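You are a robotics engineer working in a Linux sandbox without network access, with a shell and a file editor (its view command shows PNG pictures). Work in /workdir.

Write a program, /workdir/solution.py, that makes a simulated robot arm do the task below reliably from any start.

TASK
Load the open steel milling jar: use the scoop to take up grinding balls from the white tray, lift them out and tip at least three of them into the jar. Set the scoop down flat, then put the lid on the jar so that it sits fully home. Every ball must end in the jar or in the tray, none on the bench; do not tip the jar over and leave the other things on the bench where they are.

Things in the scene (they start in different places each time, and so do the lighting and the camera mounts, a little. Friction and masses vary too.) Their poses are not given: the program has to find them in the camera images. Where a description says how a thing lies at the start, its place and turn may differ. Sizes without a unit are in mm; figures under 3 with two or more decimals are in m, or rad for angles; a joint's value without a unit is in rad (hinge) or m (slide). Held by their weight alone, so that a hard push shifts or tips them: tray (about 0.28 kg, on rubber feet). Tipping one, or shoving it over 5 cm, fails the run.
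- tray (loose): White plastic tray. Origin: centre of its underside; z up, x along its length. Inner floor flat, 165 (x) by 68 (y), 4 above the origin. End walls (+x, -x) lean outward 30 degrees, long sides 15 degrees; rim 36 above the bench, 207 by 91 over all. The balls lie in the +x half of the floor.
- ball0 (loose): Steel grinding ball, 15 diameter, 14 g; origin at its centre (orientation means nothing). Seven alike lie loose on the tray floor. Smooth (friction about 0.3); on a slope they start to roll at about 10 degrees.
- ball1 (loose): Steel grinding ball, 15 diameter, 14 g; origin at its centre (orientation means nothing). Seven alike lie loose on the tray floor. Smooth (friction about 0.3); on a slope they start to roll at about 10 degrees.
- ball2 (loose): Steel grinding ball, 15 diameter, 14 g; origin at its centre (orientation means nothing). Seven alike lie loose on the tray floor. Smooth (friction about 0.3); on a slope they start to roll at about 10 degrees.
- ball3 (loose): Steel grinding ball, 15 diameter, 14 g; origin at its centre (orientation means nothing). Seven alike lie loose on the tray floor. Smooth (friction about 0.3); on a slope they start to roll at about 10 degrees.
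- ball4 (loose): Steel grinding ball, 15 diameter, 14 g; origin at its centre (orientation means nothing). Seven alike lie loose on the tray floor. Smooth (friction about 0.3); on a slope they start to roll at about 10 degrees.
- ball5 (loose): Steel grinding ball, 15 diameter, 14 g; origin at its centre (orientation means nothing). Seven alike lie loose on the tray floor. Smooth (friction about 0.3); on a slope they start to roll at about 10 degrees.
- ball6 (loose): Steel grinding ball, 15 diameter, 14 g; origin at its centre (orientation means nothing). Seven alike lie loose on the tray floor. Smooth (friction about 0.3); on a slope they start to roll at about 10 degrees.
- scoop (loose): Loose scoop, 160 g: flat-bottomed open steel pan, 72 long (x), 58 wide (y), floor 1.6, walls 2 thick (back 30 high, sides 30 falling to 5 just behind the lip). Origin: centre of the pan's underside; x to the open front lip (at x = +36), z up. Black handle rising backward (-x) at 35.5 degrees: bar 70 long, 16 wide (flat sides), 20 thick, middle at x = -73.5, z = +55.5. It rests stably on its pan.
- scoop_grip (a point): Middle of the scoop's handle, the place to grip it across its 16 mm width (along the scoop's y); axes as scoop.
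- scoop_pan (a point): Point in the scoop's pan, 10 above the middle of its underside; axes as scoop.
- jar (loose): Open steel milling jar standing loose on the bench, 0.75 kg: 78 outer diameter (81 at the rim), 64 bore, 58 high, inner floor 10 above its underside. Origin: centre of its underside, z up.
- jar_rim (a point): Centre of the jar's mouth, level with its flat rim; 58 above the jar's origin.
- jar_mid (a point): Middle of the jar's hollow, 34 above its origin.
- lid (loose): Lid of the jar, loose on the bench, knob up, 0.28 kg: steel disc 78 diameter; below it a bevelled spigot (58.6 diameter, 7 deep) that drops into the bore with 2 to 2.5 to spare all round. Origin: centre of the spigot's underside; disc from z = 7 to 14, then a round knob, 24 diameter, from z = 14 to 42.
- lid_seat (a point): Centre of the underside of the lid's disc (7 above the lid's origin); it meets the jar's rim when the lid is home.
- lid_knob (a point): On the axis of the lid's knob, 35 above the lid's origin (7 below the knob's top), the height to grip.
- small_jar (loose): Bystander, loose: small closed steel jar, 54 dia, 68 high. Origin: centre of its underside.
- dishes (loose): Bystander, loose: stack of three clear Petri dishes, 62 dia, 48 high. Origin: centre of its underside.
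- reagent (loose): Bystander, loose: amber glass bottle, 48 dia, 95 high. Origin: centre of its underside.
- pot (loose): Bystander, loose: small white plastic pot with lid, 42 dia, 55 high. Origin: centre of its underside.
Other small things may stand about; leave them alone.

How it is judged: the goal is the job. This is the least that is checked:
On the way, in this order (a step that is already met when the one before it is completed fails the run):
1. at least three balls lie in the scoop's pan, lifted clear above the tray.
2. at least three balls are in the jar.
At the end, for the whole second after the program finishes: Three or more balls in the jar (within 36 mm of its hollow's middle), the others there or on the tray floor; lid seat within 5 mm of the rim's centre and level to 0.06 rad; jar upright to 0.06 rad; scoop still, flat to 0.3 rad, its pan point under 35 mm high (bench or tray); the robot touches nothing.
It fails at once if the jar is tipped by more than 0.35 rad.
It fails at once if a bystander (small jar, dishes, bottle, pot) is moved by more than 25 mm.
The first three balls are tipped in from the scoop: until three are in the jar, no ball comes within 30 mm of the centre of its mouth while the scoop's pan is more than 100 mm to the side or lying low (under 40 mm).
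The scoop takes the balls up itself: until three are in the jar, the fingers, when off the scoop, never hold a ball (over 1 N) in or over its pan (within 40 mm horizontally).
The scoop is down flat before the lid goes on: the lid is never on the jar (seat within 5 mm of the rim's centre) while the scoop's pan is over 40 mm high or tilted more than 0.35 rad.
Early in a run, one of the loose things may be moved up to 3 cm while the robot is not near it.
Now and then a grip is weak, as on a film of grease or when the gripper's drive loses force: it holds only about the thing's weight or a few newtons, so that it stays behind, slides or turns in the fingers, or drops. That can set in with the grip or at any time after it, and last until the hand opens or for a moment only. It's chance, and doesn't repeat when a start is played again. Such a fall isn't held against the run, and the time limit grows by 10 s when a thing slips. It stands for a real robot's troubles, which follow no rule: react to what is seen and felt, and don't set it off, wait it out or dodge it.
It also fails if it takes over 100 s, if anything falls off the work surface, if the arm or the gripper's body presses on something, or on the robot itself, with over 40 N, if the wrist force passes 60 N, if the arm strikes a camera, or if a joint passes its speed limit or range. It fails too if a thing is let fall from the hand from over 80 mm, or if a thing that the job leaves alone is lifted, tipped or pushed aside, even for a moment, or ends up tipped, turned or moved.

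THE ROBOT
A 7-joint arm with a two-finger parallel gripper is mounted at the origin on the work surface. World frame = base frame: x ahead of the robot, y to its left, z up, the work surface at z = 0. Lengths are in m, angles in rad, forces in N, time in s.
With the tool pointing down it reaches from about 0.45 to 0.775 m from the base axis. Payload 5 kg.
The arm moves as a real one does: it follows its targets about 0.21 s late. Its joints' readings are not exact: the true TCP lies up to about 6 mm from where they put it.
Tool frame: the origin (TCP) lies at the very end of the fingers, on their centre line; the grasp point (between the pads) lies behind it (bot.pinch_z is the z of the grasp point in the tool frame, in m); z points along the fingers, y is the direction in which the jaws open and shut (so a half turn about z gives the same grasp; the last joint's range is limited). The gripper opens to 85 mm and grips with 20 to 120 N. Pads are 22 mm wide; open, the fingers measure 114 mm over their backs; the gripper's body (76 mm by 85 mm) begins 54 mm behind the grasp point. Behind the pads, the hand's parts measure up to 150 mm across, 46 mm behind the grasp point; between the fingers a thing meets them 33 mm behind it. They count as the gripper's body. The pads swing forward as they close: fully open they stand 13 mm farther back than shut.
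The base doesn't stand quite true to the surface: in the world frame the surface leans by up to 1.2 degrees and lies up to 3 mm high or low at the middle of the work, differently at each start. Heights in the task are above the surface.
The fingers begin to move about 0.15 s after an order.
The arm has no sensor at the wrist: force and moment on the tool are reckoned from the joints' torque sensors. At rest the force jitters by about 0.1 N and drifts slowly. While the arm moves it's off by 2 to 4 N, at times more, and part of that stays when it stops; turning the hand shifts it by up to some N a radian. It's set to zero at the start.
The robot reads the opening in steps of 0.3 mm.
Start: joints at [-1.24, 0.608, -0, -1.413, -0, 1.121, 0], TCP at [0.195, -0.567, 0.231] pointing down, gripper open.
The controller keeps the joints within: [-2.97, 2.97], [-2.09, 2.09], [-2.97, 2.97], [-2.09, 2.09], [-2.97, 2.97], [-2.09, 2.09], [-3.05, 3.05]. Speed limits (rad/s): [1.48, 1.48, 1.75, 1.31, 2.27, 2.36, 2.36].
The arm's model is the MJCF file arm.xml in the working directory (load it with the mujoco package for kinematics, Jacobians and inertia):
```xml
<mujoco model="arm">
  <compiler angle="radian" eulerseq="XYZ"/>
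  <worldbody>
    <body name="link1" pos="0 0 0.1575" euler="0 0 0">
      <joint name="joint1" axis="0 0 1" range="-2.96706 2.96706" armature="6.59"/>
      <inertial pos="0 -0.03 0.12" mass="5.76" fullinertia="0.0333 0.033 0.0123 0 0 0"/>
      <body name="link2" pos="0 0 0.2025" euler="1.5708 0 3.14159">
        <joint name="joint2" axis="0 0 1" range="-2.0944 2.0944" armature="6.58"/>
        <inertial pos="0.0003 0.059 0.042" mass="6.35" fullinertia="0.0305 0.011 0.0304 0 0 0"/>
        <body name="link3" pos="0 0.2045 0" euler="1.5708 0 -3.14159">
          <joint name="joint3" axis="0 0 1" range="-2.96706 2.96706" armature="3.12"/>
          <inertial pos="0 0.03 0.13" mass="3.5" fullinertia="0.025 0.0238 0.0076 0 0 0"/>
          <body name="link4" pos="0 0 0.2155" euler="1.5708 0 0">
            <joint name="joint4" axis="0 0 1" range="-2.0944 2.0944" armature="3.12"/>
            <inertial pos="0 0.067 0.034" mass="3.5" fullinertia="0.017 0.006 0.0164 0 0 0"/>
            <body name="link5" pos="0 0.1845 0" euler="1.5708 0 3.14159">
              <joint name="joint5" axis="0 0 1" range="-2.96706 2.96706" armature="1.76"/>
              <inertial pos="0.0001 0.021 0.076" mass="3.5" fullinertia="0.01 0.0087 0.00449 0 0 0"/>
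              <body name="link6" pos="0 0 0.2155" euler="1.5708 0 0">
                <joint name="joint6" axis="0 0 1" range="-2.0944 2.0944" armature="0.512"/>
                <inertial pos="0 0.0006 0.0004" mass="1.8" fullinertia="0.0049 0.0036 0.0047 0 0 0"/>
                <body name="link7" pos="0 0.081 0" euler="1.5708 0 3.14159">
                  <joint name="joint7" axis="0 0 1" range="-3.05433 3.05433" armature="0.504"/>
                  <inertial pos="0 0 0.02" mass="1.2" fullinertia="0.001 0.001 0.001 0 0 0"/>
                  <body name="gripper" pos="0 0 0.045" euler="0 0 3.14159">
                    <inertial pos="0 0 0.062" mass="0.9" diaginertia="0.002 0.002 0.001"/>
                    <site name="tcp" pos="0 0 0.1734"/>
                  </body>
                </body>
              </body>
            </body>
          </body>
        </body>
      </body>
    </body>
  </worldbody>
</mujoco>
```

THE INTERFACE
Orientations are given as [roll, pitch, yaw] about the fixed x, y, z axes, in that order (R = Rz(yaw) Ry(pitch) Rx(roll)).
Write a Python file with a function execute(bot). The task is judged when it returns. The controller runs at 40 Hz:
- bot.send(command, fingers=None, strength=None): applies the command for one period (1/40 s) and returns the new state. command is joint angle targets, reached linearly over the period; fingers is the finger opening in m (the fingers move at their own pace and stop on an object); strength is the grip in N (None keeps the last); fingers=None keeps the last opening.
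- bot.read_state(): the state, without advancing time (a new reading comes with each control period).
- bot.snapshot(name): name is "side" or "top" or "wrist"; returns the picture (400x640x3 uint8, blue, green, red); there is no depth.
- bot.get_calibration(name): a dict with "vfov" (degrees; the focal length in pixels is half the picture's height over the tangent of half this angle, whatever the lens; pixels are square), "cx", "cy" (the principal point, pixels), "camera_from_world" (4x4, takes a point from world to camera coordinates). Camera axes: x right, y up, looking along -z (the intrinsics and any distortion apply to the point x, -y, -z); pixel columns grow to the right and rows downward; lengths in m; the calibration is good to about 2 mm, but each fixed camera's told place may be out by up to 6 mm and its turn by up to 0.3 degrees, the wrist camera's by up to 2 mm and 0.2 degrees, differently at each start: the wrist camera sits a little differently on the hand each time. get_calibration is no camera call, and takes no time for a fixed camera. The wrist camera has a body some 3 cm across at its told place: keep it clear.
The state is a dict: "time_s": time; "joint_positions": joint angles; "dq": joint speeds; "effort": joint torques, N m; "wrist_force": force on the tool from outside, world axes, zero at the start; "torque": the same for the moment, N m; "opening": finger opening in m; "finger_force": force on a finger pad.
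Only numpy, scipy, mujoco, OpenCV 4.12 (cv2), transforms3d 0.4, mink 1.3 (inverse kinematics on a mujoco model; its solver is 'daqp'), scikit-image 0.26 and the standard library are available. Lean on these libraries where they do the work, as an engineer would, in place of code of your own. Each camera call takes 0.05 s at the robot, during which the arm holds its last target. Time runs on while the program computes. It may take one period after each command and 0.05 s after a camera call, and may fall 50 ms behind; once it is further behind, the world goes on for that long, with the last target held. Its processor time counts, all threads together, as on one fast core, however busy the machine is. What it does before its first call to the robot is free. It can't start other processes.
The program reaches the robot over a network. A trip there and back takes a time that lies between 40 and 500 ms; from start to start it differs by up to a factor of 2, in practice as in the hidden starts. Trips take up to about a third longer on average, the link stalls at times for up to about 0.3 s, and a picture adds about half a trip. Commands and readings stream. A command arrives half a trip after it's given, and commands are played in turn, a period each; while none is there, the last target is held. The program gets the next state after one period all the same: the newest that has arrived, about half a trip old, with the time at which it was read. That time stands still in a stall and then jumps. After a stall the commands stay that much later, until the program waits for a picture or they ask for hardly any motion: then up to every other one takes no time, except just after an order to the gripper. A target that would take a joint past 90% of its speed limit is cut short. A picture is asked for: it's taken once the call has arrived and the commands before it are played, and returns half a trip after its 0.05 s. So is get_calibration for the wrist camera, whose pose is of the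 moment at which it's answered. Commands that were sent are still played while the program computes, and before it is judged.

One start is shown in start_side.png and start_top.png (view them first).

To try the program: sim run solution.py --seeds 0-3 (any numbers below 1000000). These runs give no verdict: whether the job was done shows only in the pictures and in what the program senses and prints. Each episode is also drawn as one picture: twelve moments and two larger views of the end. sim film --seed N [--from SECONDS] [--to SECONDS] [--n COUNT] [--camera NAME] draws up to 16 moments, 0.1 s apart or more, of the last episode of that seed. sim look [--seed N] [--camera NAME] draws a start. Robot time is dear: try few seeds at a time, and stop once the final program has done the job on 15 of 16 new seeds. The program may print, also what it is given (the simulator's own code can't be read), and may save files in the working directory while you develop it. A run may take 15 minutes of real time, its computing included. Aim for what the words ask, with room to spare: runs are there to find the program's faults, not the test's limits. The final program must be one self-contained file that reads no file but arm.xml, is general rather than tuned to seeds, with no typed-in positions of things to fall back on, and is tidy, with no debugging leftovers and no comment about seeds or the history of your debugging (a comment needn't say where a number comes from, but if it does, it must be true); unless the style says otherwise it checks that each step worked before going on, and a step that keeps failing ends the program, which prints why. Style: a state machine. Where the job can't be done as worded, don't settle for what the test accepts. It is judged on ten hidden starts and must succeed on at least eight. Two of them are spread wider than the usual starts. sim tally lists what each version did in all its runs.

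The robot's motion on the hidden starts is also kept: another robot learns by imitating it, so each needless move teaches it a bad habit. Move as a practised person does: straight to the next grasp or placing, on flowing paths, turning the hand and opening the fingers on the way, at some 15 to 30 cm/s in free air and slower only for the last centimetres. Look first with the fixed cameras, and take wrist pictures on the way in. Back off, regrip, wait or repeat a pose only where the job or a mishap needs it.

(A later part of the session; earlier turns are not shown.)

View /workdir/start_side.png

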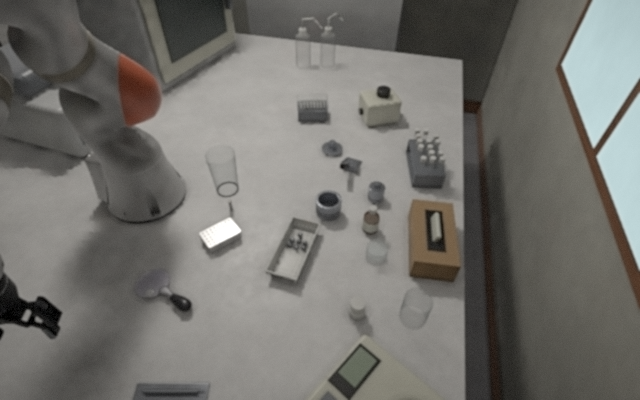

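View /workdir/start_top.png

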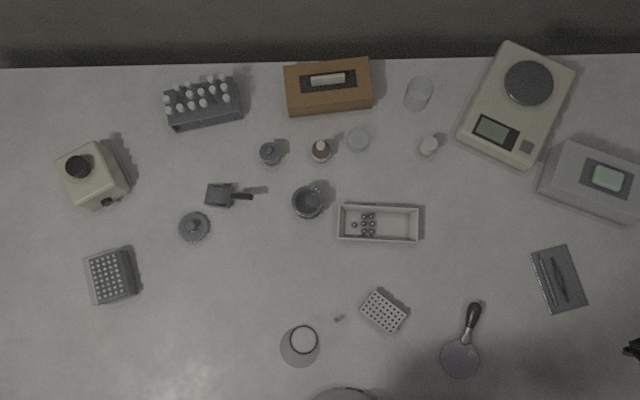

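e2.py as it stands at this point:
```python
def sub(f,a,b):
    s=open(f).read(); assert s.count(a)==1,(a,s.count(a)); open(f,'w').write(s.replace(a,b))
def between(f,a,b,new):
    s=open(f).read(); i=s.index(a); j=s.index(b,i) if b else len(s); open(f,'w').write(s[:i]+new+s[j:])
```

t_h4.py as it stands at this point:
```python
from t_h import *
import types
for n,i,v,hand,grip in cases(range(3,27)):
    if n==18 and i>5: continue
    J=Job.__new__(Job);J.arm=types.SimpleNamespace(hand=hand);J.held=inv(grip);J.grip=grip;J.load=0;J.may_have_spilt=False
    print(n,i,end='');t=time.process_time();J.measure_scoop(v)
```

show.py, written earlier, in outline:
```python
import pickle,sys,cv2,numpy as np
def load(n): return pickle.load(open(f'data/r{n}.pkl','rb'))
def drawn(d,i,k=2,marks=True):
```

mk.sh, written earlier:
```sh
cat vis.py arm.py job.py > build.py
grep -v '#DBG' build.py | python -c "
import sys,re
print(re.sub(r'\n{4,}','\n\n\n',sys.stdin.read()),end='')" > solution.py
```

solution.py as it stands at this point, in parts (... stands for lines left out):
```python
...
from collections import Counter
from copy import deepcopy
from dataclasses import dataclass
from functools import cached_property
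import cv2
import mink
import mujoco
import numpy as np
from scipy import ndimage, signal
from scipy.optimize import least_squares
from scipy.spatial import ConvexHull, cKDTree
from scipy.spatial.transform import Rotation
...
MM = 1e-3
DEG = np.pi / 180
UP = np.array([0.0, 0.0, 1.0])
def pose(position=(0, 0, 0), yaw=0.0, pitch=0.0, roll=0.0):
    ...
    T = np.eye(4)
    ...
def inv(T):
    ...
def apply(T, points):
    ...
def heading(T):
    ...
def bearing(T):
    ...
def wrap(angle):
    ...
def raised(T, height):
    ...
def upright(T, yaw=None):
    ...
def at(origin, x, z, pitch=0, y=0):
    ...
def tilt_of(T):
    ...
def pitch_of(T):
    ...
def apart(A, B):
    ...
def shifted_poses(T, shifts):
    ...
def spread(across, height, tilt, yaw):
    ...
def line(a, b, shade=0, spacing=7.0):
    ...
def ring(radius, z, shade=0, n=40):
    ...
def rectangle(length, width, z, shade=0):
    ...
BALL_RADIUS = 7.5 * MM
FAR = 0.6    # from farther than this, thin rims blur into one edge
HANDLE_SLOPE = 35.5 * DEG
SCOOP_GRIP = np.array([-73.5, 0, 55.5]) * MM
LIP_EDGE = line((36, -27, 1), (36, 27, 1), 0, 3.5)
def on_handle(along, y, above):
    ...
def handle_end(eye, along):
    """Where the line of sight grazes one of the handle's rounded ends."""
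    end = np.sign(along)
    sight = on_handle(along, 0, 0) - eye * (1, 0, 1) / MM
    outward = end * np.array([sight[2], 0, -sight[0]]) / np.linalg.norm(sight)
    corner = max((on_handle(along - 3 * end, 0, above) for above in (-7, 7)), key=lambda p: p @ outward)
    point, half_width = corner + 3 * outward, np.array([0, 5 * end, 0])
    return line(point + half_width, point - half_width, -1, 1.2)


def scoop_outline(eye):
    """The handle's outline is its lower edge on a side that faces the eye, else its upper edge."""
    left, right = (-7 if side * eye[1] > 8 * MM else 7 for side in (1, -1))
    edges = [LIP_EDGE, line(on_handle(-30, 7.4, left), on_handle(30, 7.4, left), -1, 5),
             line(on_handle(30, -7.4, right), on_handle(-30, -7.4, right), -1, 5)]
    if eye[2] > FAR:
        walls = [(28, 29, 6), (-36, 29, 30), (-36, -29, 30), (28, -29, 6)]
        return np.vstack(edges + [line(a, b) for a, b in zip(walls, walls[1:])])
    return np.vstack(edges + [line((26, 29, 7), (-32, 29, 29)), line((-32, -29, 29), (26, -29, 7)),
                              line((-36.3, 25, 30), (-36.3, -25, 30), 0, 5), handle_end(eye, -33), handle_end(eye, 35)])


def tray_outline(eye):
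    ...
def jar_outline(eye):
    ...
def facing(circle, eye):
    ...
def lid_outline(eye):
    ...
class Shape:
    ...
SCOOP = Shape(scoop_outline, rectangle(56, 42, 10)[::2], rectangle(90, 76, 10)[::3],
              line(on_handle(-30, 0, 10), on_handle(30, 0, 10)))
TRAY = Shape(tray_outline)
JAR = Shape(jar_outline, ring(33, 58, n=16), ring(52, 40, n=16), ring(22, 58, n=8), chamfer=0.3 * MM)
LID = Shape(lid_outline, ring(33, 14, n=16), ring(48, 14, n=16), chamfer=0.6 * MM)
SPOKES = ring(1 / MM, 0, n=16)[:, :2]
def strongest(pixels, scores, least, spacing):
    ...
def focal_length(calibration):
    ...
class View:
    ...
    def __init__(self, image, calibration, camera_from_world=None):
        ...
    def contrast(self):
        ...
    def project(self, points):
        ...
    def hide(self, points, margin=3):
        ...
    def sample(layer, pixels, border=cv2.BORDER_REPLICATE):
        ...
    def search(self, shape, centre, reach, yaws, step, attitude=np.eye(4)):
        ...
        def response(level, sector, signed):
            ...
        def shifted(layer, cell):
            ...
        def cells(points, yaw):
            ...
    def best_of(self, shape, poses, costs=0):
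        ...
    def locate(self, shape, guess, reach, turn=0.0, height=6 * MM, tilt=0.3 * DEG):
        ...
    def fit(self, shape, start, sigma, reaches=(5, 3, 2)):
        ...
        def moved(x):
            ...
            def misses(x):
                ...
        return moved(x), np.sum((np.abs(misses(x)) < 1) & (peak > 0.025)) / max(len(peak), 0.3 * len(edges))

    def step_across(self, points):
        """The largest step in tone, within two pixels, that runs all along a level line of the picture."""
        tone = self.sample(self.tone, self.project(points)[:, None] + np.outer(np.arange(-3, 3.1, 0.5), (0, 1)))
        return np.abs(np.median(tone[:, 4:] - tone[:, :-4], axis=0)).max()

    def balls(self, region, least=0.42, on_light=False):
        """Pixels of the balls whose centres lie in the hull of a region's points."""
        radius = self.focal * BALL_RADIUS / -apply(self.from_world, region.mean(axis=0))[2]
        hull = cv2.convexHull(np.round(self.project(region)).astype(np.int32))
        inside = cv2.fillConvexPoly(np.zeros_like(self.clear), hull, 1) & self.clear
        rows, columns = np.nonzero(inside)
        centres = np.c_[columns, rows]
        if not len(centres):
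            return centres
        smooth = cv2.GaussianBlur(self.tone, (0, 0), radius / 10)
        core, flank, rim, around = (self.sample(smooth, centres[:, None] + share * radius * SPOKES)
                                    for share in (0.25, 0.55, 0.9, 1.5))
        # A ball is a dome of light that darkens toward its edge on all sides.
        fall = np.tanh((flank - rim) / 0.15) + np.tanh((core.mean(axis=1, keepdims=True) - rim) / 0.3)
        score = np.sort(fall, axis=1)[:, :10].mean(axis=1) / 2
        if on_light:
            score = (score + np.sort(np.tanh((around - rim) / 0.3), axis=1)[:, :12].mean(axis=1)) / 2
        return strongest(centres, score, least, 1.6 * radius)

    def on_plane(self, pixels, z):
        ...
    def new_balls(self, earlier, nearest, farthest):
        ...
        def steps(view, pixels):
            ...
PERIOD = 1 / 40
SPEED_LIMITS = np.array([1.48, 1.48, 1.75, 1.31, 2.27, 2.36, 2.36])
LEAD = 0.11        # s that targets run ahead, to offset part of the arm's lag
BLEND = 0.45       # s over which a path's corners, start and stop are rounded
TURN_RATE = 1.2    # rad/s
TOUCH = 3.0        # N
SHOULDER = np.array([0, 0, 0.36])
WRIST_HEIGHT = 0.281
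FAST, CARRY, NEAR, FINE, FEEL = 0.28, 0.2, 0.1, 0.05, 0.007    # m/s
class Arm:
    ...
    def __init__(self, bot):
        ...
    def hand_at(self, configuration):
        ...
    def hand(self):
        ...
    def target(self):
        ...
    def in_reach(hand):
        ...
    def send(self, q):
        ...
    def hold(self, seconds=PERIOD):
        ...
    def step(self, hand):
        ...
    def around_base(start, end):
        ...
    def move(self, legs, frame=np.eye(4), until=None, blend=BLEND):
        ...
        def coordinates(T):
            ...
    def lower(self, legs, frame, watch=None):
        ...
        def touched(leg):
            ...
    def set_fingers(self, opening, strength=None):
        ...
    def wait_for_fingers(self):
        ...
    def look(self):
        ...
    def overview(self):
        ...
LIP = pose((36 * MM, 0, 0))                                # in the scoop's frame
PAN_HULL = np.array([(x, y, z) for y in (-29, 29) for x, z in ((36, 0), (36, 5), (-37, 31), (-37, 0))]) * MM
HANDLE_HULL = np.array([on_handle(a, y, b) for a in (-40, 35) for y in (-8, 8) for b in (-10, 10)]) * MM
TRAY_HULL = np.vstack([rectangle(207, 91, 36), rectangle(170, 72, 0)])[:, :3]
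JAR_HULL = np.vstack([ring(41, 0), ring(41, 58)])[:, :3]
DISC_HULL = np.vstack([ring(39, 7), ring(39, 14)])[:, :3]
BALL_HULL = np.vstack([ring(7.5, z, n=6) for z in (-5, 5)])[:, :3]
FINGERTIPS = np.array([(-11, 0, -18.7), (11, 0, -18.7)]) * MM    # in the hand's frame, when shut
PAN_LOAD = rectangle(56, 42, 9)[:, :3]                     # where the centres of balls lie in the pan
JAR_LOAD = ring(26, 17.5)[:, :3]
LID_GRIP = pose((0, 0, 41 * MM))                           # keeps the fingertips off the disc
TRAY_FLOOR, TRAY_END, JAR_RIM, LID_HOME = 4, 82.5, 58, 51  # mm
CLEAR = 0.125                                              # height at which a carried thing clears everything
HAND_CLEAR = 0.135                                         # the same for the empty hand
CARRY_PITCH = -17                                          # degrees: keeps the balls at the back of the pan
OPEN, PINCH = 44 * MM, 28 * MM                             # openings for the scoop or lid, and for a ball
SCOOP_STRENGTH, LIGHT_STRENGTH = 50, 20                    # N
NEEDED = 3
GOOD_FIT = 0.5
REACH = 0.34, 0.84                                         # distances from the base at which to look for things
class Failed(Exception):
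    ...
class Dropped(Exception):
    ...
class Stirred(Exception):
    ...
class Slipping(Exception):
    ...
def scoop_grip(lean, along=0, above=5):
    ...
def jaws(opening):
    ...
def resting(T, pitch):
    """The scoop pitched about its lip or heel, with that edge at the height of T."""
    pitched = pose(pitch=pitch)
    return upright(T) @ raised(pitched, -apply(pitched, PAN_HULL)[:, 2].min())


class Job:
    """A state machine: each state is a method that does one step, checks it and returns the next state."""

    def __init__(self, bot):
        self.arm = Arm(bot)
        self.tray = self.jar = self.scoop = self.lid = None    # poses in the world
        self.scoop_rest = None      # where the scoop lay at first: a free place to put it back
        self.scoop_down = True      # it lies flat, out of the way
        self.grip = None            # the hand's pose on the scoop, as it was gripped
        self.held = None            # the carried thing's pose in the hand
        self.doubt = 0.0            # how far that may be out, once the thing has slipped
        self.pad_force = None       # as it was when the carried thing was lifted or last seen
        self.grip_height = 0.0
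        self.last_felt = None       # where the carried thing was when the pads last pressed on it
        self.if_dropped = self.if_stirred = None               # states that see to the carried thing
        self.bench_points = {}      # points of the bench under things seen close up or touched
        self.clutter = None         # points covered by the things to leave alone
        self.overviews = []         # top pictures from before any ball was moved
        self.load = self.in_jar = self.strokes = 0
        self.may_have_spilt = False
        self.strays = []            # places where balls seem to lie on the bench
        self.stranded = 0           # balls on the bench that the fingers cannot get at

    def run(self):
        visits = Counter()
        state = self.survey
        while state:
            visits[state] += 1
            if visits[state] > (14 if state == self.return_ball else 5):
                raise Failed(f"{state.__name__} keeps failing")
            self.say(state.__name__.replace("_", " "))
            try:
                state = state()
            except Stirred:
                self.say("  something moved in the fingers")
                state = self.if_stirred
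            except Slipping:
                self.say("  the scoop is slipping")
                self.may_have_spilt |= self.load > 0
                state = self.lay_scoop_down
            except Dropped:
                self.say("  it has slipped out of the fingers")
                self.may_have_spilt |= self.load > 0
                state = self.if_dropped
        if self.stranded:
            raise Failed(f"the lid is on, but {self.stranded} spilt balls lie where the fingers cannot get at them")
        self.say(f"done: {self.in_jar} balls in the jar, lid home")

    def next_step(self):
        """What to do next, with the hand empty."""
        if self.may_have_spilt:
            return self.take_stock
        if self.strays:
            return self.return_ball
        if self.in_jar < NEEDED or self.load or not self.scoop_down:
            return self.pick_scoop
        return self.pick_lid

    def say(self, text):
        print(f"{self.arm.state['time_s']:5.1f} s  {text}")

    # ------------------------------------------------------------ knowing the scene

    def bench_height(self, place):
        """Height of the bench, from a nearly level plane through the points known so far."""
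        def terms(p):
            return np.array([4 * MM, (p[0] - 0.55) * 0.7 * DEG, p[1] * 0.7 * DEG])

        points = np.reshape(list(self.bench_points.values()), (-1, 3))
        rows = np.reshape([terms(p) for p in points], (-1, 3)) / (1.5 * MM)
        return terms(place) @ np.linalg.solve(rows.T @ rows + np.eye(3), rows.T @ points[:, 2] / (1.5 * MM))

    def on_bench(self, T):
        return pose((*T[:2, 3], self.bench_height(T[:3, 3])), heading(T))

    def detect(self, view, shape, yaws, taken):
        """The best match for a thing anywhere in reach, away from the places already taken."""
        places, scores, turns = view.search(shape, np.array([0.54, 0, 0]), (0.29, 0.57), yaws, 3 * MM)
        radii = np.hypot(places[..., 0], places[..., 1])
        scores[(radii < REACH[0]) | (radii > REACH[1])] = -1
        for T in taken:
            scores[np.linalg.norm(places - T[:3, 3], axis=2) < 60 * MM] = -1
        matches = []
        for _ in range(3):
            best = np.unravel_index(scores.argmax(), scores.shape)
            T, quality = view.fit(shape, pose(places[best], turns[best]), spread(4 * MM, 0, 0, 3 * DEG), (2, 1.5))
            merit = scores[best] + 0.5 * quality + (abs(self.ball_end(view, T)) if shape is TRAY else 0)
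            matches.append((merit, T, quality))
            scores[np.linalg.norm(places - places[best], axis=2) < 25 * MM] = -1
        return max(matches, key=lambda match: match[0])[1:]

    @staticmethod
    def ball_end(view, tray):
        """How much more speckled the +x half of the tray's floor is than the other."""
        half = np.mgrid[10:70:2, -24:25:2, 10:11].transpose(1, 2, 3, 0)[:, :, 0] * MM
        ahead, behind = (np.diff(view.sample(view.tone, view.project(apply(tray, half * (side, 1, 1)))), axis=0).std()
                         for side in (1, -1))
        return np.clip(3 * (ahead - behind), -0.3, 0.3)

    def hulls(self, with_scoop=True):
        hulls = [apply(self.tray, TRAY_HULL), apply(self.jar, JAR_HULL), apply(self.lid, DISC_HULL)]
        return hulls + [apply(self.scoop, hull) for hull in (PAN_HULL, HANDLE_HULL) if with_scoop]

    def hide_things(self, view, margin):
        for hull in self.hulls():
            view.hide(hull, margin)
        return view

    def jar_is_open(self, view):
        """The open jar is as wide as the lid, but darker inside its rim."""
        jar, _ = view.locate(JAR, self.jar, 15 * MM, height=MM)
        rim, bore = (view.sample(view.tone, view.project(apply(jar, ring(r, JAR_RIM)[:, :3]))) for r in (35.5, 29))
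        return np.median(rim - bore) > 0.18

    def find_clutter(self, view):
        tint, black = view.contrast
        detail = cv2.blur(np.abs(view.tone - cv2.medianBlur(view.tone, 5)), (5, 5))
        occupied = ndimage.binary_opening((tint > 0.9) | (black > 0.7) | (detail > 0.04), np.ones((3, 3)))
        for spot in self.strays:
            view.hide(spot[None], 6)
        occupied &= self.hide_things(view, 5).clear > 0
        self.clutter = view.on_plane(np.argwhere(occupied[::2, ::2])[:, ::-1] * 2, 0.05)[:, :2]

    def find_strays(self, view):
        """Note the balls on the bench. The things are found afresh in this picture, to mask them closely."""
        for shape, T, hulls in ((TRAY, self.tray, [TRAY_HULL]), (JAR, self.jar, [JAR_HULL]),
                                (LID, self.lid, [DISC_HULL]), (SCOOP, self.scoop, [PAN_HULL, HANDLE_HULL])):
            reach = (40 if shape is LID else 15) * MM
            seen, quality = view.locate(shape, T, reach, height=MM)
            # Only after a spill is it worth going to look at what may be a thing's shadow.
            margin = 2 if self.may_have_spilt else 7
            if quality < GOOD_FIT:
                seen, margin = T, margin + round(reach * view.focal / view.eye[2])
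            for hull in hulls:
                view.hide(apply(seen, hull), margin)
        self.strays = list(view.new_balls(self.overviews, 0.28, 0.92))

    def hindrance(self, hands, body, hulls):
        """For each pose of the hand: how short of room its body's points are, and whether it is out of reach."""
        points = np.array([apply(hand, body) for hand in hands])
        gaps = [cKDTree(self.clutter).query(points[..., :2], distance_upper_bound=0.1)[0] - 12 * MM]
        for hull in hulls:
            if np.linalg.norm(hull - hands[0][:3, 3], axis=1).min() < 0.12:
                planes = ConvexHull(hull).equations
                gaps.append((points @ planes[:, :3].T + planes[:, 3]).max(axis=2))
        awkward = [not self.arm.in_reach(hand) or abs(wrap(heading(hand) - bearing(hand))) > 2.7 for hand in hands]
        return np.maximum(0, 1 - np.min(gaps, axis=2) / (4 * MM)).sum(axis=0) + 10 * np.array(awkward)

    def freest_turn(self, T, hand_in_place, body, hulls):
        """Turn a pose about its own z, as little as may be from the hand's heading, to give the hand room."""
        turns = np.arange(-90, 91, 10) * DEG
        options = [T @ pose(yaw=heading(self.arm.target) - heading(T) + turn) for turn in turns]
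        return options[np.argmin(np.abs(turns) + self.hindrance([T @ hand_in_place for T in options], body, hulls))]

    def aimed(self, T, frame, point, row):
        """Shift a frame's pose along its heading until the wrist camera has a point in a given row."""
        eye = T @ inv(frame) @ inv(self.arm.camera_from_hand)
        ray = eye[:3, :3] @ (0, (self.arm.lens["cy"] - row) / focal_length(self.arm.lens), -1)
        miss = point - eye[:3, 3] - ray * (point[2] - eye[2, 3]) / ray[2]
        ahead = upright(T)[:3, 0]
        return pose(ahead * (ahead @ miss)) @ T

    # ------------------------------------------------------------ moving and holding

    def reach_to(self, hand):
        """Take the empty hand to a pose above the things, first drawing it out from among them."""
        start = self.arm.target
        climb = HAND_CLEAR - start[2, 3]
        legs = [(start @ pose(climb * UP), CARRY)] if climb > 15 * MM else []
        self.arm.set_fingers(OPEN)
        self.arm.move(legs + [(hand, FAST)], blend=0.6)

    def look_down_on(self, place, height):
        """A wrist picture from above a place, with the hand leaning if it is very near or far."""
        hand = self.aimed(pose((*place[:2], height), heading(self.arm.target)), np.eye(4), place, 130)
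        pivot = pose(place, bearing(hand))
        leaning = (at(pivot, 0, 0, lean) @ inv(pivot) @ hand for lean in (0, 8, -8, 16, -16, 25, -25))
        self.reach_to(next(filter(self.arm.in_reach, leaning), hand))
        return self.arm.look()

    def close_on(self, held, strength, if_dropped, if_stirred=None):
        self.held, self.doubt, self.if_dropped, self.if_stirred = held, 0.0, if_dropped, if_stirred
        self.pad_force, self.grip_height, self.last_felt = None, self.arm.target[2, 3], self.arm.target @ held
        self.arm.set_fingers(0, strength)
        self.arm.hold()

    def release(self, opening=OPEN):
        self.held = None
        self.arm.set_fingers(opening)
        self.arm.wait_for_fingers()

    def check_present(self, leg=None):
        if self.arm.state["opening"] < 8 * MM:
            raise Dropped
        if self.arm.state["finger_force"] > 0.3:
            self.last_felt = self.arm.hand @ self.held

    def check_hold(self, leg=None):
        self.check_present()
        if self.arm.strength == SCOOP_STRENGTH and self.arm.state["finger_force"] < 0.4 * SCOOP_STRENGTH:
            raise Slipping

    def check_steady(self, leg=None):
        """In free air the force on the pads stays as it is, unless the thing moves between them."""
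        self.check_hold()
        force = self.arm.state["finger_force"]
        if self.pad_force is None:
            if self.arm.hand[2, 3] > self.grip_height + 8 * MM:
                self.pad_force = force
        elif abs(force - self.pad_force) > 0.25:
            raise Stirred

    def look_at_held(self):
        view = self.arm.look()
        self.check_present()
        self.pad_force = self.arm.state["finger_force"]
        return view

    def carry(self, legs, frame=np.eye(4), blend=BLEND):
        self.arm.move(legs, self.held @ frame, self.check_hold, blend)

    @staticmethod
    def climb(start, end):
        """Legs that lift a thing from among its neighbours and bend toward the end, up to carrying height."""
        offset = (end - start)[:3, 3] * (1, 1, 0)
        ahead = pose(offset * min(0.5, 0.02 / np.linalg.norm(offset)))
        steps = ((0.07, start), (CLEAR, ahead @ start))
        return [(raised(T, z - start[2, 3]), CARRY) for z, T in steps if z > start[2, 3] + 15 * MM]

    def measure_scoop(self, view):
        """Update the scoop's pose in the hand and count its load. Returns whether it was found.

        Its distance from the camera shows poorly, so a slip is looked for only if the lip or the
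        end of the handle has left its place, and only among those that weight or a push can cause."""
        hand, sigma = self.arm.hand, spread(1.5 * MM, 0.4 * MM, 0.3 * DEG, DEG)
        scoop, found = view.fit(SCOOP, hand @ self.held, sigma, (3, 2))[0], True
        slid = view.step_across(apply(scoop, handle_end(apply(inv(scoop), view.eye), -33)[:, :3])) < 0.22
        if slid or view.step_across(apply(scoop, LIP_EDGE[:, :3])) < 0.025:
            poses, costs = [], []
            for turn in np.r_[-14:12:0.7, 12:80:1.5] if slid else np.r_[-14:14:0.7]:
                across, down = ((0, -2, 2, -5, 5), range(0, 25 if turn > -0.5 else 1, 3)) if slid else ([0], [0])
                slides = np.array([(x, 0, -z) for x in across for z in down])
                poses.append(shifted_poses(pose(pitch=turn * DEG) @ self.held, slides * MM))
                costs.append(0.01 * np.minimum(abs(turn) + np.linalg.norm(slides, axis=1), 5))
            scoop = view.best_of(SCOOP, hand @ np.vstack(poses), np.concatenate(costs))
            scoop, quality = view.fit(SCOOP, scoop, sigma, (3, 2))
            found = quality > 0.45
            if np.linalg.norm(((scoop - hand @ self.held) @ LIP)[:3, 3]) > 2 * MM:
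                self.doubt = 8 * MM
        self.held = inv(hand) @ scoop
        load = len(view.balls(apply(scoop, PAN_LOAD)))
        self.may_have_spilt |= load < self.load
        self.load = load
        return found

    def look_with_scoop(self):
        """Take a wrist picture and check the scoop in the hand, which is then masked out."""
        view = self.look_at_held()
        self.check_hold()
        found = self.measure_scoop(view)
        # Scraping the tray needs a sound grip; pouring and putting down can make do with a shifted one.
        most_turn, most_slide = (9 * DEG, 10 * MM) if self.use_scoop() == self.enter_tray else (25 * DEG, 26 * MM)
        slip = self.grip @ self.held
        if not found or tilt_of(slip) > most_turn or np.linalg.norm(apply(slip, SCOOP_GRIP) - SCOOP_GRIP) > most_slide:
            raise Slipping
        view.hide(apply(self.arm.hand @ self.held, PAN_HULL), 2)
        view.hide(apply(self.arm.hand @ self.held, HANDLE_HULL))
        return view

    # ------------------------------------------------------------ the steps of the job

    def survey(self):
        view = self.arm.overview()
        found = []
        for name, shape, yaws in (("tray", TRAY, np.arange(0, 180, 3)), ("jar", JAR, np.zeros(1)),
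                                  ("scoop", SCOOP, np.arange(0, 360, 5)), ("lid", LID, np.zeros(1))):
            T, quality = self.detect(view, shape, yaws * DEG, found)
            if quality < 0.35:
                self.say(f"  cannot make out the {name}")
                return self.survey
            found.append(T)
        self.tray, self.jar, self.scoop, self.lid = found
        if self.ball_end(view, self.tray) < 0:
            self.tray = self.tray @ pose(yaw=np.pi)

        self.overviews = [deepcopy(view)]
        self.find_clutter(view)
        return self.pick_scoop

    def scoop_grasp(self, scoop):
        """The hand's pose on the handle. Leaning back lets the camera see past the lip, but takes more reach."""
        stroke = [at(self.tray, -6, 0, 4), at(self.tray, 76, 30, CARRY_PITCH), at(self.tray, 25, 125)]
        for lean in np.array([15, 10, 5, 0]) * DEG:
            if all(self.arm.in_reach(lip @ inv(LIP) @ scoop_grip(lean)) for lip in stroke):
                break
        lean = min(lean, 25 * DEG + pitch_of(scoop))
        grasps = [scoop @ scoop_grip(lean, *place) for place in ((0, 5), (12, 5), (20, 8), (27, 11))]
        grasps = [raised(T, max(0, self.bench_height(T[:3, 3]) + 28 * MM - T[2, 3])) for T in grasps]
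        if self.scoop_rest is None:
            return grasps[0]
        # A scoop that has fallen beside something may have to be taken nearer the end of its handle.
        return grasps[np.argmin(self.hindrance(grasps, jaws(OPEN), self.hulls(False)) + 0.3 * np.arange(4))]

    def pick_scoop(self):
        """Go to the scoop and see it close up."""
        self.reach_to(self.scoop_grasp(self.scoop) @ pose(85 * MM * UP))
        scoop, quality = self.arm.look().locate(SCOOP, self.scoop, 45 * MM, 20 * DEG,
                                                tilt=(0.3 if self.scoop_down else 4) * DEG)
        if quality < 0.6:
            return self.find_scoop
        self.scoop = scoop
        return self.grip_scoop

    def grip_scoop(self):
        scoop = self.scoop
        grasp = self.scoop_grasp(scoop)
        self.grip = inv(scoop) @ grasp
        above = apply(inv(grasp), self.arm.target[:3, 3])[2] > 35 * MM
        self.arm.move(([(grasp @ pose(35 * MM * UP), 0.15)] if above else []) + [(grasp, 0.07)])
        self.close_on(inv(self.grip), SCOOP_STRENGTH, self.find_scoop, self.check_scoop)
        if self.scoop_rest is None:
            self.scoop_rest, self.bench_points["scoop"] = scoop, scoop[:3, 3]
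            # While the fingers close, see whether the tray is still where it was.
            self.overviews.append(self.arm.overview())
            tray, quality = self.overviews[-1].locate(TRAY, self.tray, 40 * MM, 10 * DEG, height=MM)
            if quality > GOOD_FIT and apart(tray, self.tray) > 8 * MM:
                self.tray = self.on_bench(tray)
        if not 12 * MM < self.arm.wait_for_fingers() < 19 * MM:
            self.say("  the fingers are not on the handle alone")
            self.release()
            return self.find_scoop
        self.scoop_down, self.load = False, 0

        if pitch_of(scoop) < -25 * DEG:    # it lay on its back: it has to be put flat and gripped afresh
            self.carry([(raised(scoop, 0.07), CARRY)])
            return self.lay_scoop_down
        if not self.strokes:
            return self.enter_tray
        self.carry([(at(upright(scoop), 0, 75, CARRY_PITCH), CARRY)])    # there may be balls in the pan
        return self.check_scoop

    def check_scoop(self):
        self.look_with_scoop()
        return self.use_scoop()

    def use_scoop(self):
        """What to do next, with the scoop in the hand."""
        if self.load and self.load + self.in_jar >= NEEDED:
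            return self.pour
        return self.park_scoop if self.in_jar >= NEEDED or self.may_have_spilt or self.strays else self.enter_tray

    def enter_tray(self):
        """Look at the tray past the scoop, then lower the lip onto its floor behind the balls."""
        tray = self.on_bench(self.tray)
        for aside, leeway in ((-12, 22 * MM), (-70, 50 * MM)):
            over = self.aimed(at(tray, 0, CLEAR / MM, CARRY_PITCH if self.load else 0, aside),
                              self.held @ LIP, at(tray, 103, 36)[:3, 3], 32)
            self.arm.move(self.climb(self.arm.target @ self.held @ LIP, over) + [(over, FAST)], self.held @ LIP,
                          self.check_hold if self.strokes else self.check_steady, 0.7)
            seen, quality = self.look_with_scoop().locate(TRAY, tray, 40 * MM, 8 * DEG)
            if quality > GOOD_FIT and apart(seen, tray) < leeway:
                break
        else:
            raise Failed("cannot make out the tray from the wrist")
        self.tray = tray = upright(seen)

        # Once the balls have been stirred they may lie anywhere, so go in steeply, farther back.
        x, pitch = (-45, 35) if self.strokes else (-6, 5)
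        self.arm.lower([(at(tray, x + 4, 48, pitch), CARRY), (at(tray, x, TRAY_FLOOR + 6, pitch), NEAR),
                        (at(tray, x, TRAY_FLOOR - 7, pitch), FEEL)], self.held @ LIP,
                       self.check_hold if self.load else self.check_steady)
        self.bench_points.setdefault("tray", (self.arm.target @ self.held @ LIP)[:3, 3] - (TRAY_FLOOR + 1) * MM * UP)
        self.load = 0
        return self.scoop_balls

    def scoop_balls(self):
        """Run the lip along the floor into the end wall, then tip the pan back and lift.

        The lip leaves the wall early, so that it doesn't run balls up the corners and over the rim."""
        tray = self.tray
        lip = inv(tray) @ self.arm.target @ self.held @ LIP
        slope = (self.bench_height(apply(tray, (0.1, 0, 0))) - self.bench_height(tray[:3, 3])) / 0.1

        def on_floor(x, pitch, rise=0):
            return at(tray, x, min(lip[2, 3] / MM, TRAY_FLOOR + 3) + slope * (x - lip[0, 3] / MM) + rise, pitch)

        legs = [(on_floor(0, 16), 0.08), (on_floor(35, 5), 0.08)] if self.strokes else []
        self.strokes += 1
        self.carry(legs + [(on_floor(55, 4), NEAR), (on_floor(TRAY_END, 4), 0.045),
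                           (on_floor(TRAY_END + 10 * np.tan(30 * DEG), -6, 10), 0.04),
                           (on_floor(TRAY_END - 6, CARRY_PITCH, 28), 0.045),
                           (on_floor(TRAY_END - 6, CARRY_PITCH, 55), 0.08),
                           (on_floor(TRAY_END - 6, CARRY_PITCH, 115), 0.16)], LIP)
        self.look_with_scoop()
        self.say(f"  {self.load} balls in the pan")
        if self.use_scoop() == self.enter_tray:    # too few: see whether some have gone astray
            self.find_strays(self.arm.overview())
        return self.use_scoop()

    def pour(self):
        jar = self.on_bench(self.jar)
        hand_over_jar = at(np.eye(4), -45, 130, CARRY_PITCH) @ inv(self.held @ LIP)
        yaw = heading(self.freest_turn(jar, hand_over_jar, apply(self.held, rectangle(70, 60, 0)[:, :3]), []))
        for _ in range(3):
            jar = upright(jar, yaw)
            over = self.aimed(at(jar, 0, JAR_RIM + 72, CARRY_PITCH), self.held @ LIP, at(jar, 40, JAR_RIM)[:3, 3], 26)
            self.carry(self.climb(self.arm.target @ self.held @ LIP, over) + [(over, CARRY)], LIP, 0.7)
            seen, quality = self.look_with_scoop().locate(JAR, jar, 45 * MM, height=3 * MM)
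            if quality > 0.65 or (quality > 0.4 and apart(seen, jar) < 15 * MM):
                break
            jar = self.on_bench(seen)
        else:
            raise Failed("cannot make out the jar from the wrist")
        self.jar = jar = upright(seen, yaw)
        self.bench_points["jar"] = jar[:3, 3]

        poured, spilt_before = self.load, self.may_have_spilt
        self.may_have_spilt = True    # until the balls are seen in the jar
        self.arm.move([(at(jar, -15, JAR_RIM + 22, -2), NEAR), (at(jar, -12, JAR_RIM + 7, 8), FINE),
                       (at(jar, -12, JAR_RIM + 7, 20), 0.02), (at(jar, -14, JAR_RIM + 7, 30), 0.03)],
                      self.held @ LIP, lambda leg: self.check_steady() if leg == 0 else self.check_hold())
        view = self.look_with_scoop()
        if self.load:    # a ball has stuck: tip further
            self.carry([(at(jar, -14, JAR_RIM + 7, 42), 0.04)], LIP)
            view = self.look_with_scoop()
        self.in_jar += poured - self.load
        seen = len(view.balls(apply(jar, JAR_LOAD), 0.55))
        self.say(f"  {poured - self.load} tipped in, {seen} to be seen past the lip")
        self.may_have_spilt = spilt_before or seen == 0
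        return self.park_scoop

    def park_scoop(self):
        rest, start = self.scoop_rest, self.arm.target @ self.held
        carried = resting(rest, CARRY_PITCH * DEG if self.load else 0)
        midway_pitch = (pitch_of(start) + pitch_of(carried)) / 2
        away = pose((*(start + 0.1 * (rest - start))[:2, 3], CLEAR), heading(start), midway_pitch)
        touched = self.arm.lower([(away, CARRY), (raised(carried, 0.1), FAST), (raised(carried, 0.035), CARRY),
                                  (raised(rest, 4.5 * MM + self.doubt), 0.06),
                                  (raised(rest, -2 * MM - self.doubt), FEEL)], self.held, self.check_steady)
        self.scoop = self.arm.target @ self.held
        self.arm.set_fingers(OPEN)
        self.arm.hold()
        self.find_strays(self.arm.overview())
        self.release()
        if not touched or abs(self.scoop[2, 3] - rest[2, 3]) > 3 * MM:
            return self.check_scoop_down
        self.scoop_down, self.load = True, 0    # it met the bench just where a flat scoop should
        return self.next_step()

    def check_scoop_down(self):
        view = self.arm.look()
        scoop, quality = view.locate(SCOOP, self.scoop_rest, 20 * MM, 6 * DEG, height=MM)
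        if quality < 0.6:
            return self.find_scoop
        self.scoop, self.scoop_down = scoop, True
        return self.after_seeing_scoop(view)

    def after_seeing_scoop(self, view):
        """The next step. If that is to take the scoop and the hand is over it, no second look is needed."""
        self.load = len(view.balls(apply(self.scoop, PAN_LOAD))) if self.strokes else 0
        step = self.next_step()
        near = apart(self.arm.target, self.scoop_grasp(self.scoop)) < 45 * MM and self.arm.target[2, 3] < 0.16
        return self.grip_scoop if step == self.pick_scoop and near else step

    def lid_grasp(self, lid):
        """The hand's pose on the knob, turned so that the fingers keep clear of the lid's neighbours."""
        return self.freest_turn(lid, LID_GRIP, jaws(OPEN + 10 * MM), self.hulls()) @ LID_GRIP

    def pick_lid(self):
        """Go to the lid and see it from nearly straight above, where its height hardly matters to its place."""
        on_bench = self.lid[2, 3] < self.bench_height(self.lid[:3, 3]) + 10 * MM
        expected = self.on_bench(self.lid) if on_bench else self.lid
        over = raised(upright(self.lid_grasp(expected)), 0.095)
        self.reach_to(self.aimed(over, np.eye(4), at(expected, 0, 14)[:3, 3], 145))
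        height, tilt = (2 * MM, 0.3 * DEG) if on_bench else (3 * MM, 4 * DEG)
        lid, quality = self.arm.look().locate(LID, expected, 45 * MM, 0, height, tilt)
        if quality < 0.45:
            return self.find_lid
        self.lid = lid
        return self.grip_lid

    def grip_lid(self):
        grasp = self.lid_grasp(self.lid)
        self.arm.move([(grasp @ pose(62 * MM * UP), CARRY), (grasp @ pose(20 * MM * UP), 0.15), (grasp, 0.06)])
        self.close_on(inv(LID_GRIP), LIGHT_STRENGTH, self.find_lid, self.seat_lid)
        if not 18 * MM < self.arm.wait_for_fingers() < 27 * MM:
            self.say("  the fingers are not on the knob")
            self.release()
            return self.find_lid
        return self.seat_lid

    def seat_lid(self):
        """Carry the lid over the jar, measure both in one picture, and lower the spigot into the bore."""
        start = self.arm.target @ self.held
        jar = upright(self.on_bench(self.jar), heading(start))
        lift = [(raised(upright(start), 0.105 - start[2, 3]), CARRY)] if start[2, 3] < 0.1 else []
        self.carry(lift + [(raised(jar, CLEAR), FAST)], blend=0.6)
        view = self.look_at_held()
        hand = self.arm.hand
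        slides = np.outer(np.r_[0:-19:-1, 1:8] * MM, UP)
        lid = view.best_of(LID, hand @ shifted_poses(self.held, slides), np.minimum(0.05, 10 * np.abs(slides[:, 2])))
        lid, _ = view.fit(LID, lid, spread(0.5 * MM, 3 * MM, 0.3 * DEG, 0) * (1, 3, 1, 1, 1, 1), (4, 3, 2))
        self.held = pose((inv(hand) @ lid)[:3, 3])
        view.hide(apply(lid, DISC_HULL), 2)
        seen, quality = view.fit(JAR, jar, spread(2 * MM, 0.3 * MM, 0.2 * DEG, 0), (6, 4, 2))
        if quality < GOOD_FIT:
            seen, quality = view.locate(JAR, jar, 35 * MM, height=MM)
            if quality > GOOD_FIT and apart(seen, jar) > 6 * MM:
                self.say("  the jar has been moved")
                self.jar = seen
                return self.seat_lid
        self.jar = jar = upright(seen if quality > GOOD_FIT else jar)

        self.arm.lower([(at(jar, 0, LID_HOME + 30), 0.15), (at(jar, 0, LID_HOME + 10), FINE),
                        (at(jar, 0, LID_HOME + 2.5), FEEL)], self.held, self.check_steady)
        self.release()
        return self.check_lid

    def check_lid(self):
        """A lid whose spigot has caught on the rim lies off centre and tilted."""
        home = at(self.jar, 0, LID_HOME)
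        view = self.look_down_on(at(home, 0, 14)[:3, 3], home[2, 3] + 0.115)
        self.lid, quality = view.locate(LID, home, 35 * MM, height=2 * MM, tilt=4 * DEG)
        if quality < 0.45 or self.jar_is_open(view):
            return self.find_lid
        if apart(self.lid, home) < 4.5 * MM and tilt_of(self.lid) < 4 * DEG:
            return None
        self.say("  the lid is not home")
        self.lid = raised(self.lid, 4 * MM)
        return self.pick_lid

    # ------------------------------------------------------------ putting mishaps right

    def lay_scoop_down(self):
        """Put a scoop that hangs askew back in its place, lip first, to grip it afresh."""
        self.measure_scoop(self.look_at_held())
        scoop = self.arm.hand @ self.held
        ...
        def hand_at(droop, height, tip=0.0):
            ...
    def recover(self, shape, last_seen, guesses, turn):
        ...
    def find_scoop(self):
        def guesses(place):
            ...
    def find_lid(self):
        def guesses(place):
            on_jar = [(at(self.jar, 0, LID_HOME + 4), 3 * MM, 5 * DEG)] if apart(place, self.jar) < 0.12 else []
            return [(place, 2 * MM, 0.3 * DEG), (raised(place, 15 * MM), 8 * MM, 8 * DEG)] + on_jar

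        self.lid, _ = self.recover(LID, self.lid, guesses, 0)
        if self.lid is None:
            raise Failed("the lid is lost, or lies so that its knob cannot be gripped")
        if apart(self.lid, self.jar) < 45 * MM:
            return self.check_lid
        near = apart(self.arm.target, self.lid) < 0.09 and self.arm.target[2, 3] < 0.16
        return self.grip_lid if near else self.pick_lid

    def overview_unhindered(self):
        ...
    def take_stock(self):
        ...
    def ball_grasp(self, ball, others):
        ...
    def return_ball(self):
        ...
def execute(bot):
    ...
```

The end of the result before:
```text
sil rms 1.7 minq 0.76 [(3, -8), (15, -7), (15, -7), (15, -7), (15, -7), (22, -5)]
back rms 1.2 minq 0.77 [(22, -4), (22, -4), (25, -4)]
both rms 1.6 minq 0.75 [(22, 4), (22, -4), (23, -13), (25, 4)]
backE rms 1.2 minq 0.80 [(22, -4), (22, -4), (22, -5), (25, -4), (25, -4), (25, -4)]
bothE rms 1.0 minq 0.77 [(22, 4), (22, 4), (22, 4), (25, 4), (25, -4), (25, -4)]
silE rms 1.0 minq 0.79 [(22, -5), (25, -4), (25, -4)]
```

```bash
cd /workdir && python - <<'EOF'
from e2 import *
sub('vis.py','point - half_width, -1, 1.2)','point - half_width, -1, 0.6)')
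sub('vis.py','''    return np.vstack(edges + [line((26, 29, 7), (-32, 29, 29)), line((-32, -29, 29), (26, -29, 7)),
                              line((-36.3, 25, 30), (-36.3, -25, 30), 0, 5), handle_end(eye, -33), handle_end(eye, 35)])
''','''    sides = [line((26, 29, 7), (-32, 29, 29)), line((-32, -29, 29), (26, -29, 7))]
    back = [line((x, 25, 30), (x, -25, 30), shade, 5) for x, shade in ((-36.3, 0), (-33.9, -1))]
    return np.vstack(edges + sides + back + [handle_end(eye, -33), handle_end(eye, 35)])
''')
sub('vis.py','''    def balls(self''','''    def out_of_round(self, lid):
        """How much longer than wide the outermost edge about a lid is."""
        radii = np.arange(33, 49, 0.35)
        pixels = self.project(apply(lid, np.stack([ring(r, 10, n=48)[:, :3] for r in radii], axis=1)))
        tone = self.sample(self.tone, pixels)
        edge = np.abs(tone[:, 4:] - tone[:, :-4]) * self.sample(self.clear, pixels)[:, 4:] > 0.07
        outermost = ndimage.median_filter(np.where(edge, radii[2:-2], 39).max(axis=1), 7, mode="wrap")
        return np.ptp(outermost[:24] + outermost[24:]) * MM

    def balls(self''')
sub('job.py','''        """Go to the scoop and see it close up."""
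        self.reach_to(self.scoop_grasp(self.scoop) @ pose(85 * MM * UP))''','''        """Go to the scoop and see it close up, from far enough back that the fingers don't hide its handle."""
        self.reach_to(at(self.scoop_grasp(self.scoop), -25, 85))''')
sub('job.py','''        self.tray = tray = upright(seen)
''','''        self.tray = tray = upright(seen)
        self.bench_points["tray"] = tray[:3, 3]
''')
between('job.py','        self.arm.lower([(at(tray, x + 4, 48','        self.load = 0\n        return self.scoop_balls','''        if not self.arm.lower([(at(tray, x + 4, 48, pitch), CARRY), (at(tray, x, TRAY_FLOOR + 6, pitch), NEAR),
                               (at(tray, x, TRAY_FLOOR - 14, pitch), FEEL)], self.held @ LIP,
                              self.check_hold if self.load else self.check_steady):
            self.say("  the lip has not met the floor")
            return self.enter_tray
        print("    touch", *fmt(inv(tray) @ self.arm.target @ self.held @ LIP))  #DBG
        self.bench_points.setdefault("floor", (self.arm.target @ self.held @ LIP)[:3, 3] - (TRAY_FLOOR + 1) * MM * UP)
''')
sub('job.py','''        self.strays = list(view.new_balls(self.overviews, 0.28, 0.92))
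''','''        spots = view.new_balls(self.overviews, 0.28, 0.92)
        self.strays = list(spots[self.may_have_spilt | (cKDTree(self.clutter).query(spots[:, :2])[0] > 20 * MM)])
''')
sub('job.py','''        """Carry the lid over the jar, measure both in one picture, and lower the spigot into the bore."""''','''        """Carry the lid to where the camera sees the jar's mouth past it, measure both in one picture,
        and lower the spigot into the bore."""''')
sub('job.py','self.carry(lift + [(raised(jar, CLEAR), FAST)], blend=0.6)','self.carry(lift + [(at(jar, -48, CLEAR / MM), FAST)], blend=0.6)')
between('job.py','        seen, quality = view.fit(JAR, jar, spread(2','    # ------------------------------------------------------------ putting','''        seen, quality = view.locate(JAR, jar, 25 * MM, height=3 * MM)
        print(f"    jar q={quality:.2f}", *fmt(seen), *fmt(jar))  #DBG
        if quality < (0.4 if apart(seen, jar) < 8 * MM else 0.6):
            self.say("  cannot make out the jar")
            self.jar = view.locate(JAR, jar, 60 * MM, height=MM)[0]
            return self.seat_lid
        self.jar = jar = upright(seen, heading(jar))

        # The descent ends with the spigot well inside the bore and the disc just short of the rim.
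        self.lid_touched = self.arm.lower([(at(jar, 0, LID_HOME + 32), 0.15), (at(jar, 0, LID_HOME + 11), FINE),
                                           (at(jar, 0, LID_HOME + 2.5), FEEL)], self.held, self.check_steady)
        print("    touch", self.lid_touched, *fmt(inv(jar) @ self.arm.target @ self.held))  #DBG
        self.release()
        return self.check_lid

    def check_lid(self):
        """A lid whose spigot has caught on the rim lies off centre, and the rim shows beside it."""
        home = at(self.jar, 0, LID_HOME)
        view = self.look_down_on(at(home, 0, 14)[:3, 3], home[2, 3] + 0.115)
        self.lid, quality = view.locate(LID, home, 35 * MM, height=3 * MM, tilt=2 * DEG)
        print(f"    lid q={quality:.2f}", *fmt(inv(self.jar) @ self.lid), view.out_of_round(self.lid))  #DBG
        if quality < 0.45 or self.jar_is_open(view):
            return self.find_lid
        view.hide(apply(self.tray, TRAY_HULL))
        rim_shows = self.lid_touched and view.out_of_round(self.lid) > 4 * MM
        if apart(self.lid, home) < 4.5 * MM and not rim_shows:
            return None
        self.say("  the lid is not home")
        self.lid = raised(self.lid, 4 * MM)
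        return self.pick_lid

''')
sub('job.py','''        self.stranded = 0 ''','''        self.lid_touched = False    # the lid met something on its way into the jar, or fell there
        self.stranded = 0 ''')
sub('job.py','''        if apart(self.lid, self.jar) < 45 * MM:
''','''        if apart(self.lid, self.jar) < 45 * MM:
            self.lid_touched = True
''')
EOF
bash mk.sh; awk 'length>120{print FNR": "length}' solution.py; sed -i 's/range(3,27)/range(3,31)/' t_h4.py; python t_h4.py | tr -d '[],' | awk '{ if ($5=="slid=True" || $9>1.5 || $9<-1.5 || $4!="True") print; else n++ } END {print n, "unmoved"}'; python - <<'EOF'
from show import *
for n in range(8,32):
    d=load(n);last=len(d['pics'])-1
    for i in ([last]+([last-3,last-2] if n==28 else [])):
        X=[x for x in d['notes'] if x[0]==i and x[1]=='LID']
        if not X: continue
        x=X[0];v=View(d['pics'][i][1],d['cal']['wrist'][0],x[5]);v.hide(apply([y for y in d['notes'] if y[1]=='TRAY' and d['pics'][y[0]][0]=='wrist'][-1][3],TRAY_HULL))
        print(n,round(v.out_of_round(x[3])*1e3,1),end='; ')
EOF
```

```text
7 4    held True slid=True load=0 27.8 -0.1 -13.0 0.1 7.0 0.1
7 5    held True slid=True load=0 27.8 -0.2 -13.0 0.0 7.0 0.0
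7 6    held True slid=True load=0 27.4 -0.5 -19.0 0.0 6.7 0.1
13 4    held True slid=True load=4 46.4 -0.2 -23.5 0.0 0.9 0.1
15 6    held True slid=True load=0 33.0 1.1 -37.5 0.2 7.8 0.5
15 7    held True slid=True load=0 32.2 1.1 -36.3 0.2 8.9 0.5
15 8    held True slid=True load=0 33.0 0.7 -37.5 0.1 7.7 0.5
18 3    held True slid=True load=0 28.4 0.4 -14.2 -0.0 5.8 -0.2
18 4    held True slid=True load=0 29.5 -0.5 -17.2 0.0 3.8 0.0
18 5    held True slid=True load=0 28.3 0.4 -14.3 -0.0 5.8 -0.0
19 4    held True slid=False load=5 39.0 1.0 5.5 0.0 -2.8 0.7
19 5    held True slid=True load=5 40.9 -0.1 11.1 0.0 -5.5 -0.0
19 6    held True slid=False load=0 40.5 -0.0 9.7 0.0 -4.9 0.0
26 5    held True slid=True load=0 28.5 0.0 -14.0 -0.0 5.6 -0.1
26 6    held True slid=True load=6 28.6 -0.1 -13.7 -0.0 5.5 0.0
26 7    held True slid=True load=6 28.5 -0.0 -13.9 -0.0 5.6 0.1
26 8    held True slid=True load=6 28.4 0.0 -14.0 -0.0 5.7 0.1
26 9    held True slid=True load=0 30.3 0.0 -15.3 0.0 2.9 0.1
29 7    held True slid=True load=0 22.2 -0.6 -20.7 0.0 11.4 -0.2
29 8    held True slid=True load=0 22.8 -0.5 -25.2 0.0 10.4 0.1
29 9    held True slid=False load=0 22.1 -0.2 -20.7 0.0 11.5 0.1
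30 4    held True slid=True load=0 25.7 0.2 -22.9 -0.0 6.8 -0.1
30 5    held True slid=True load=0 25.6 0.2 -23.0 -0.0 6.9 -0.1
30 7    held False slid=True load=0 42.8 -0.4 -28.5 0.0 3.5 -0.2
30 8    held False slid=True load=3 -14.5 -0.5 -57.9 -0.0 36.0 -0.1
30 9    held False slid=True load=7 42.2 0.7 -29.8 0.0 4.2 0.2
30 10    held True slid=True load=0 -15.4 -0.3 -65.6 -0.0 37.6 -0.0
129 unmoved
8 0.3; 9 0.7; 10 0.7; 11 2.1; 12 1.4; 13 2.4; 14 0.7; 15 0.3; 16 7.7; 17 2.8; 18 1.4; 19 1.0; 20 2.1; 21 0.7; 23 0.7; 24 1.8; 25 1.1; 26 1.4; 27 1.4; 28 2.1; 28 6.0; 28 7.7; 29 1.1; 30 1.0; 31 4.2;
```

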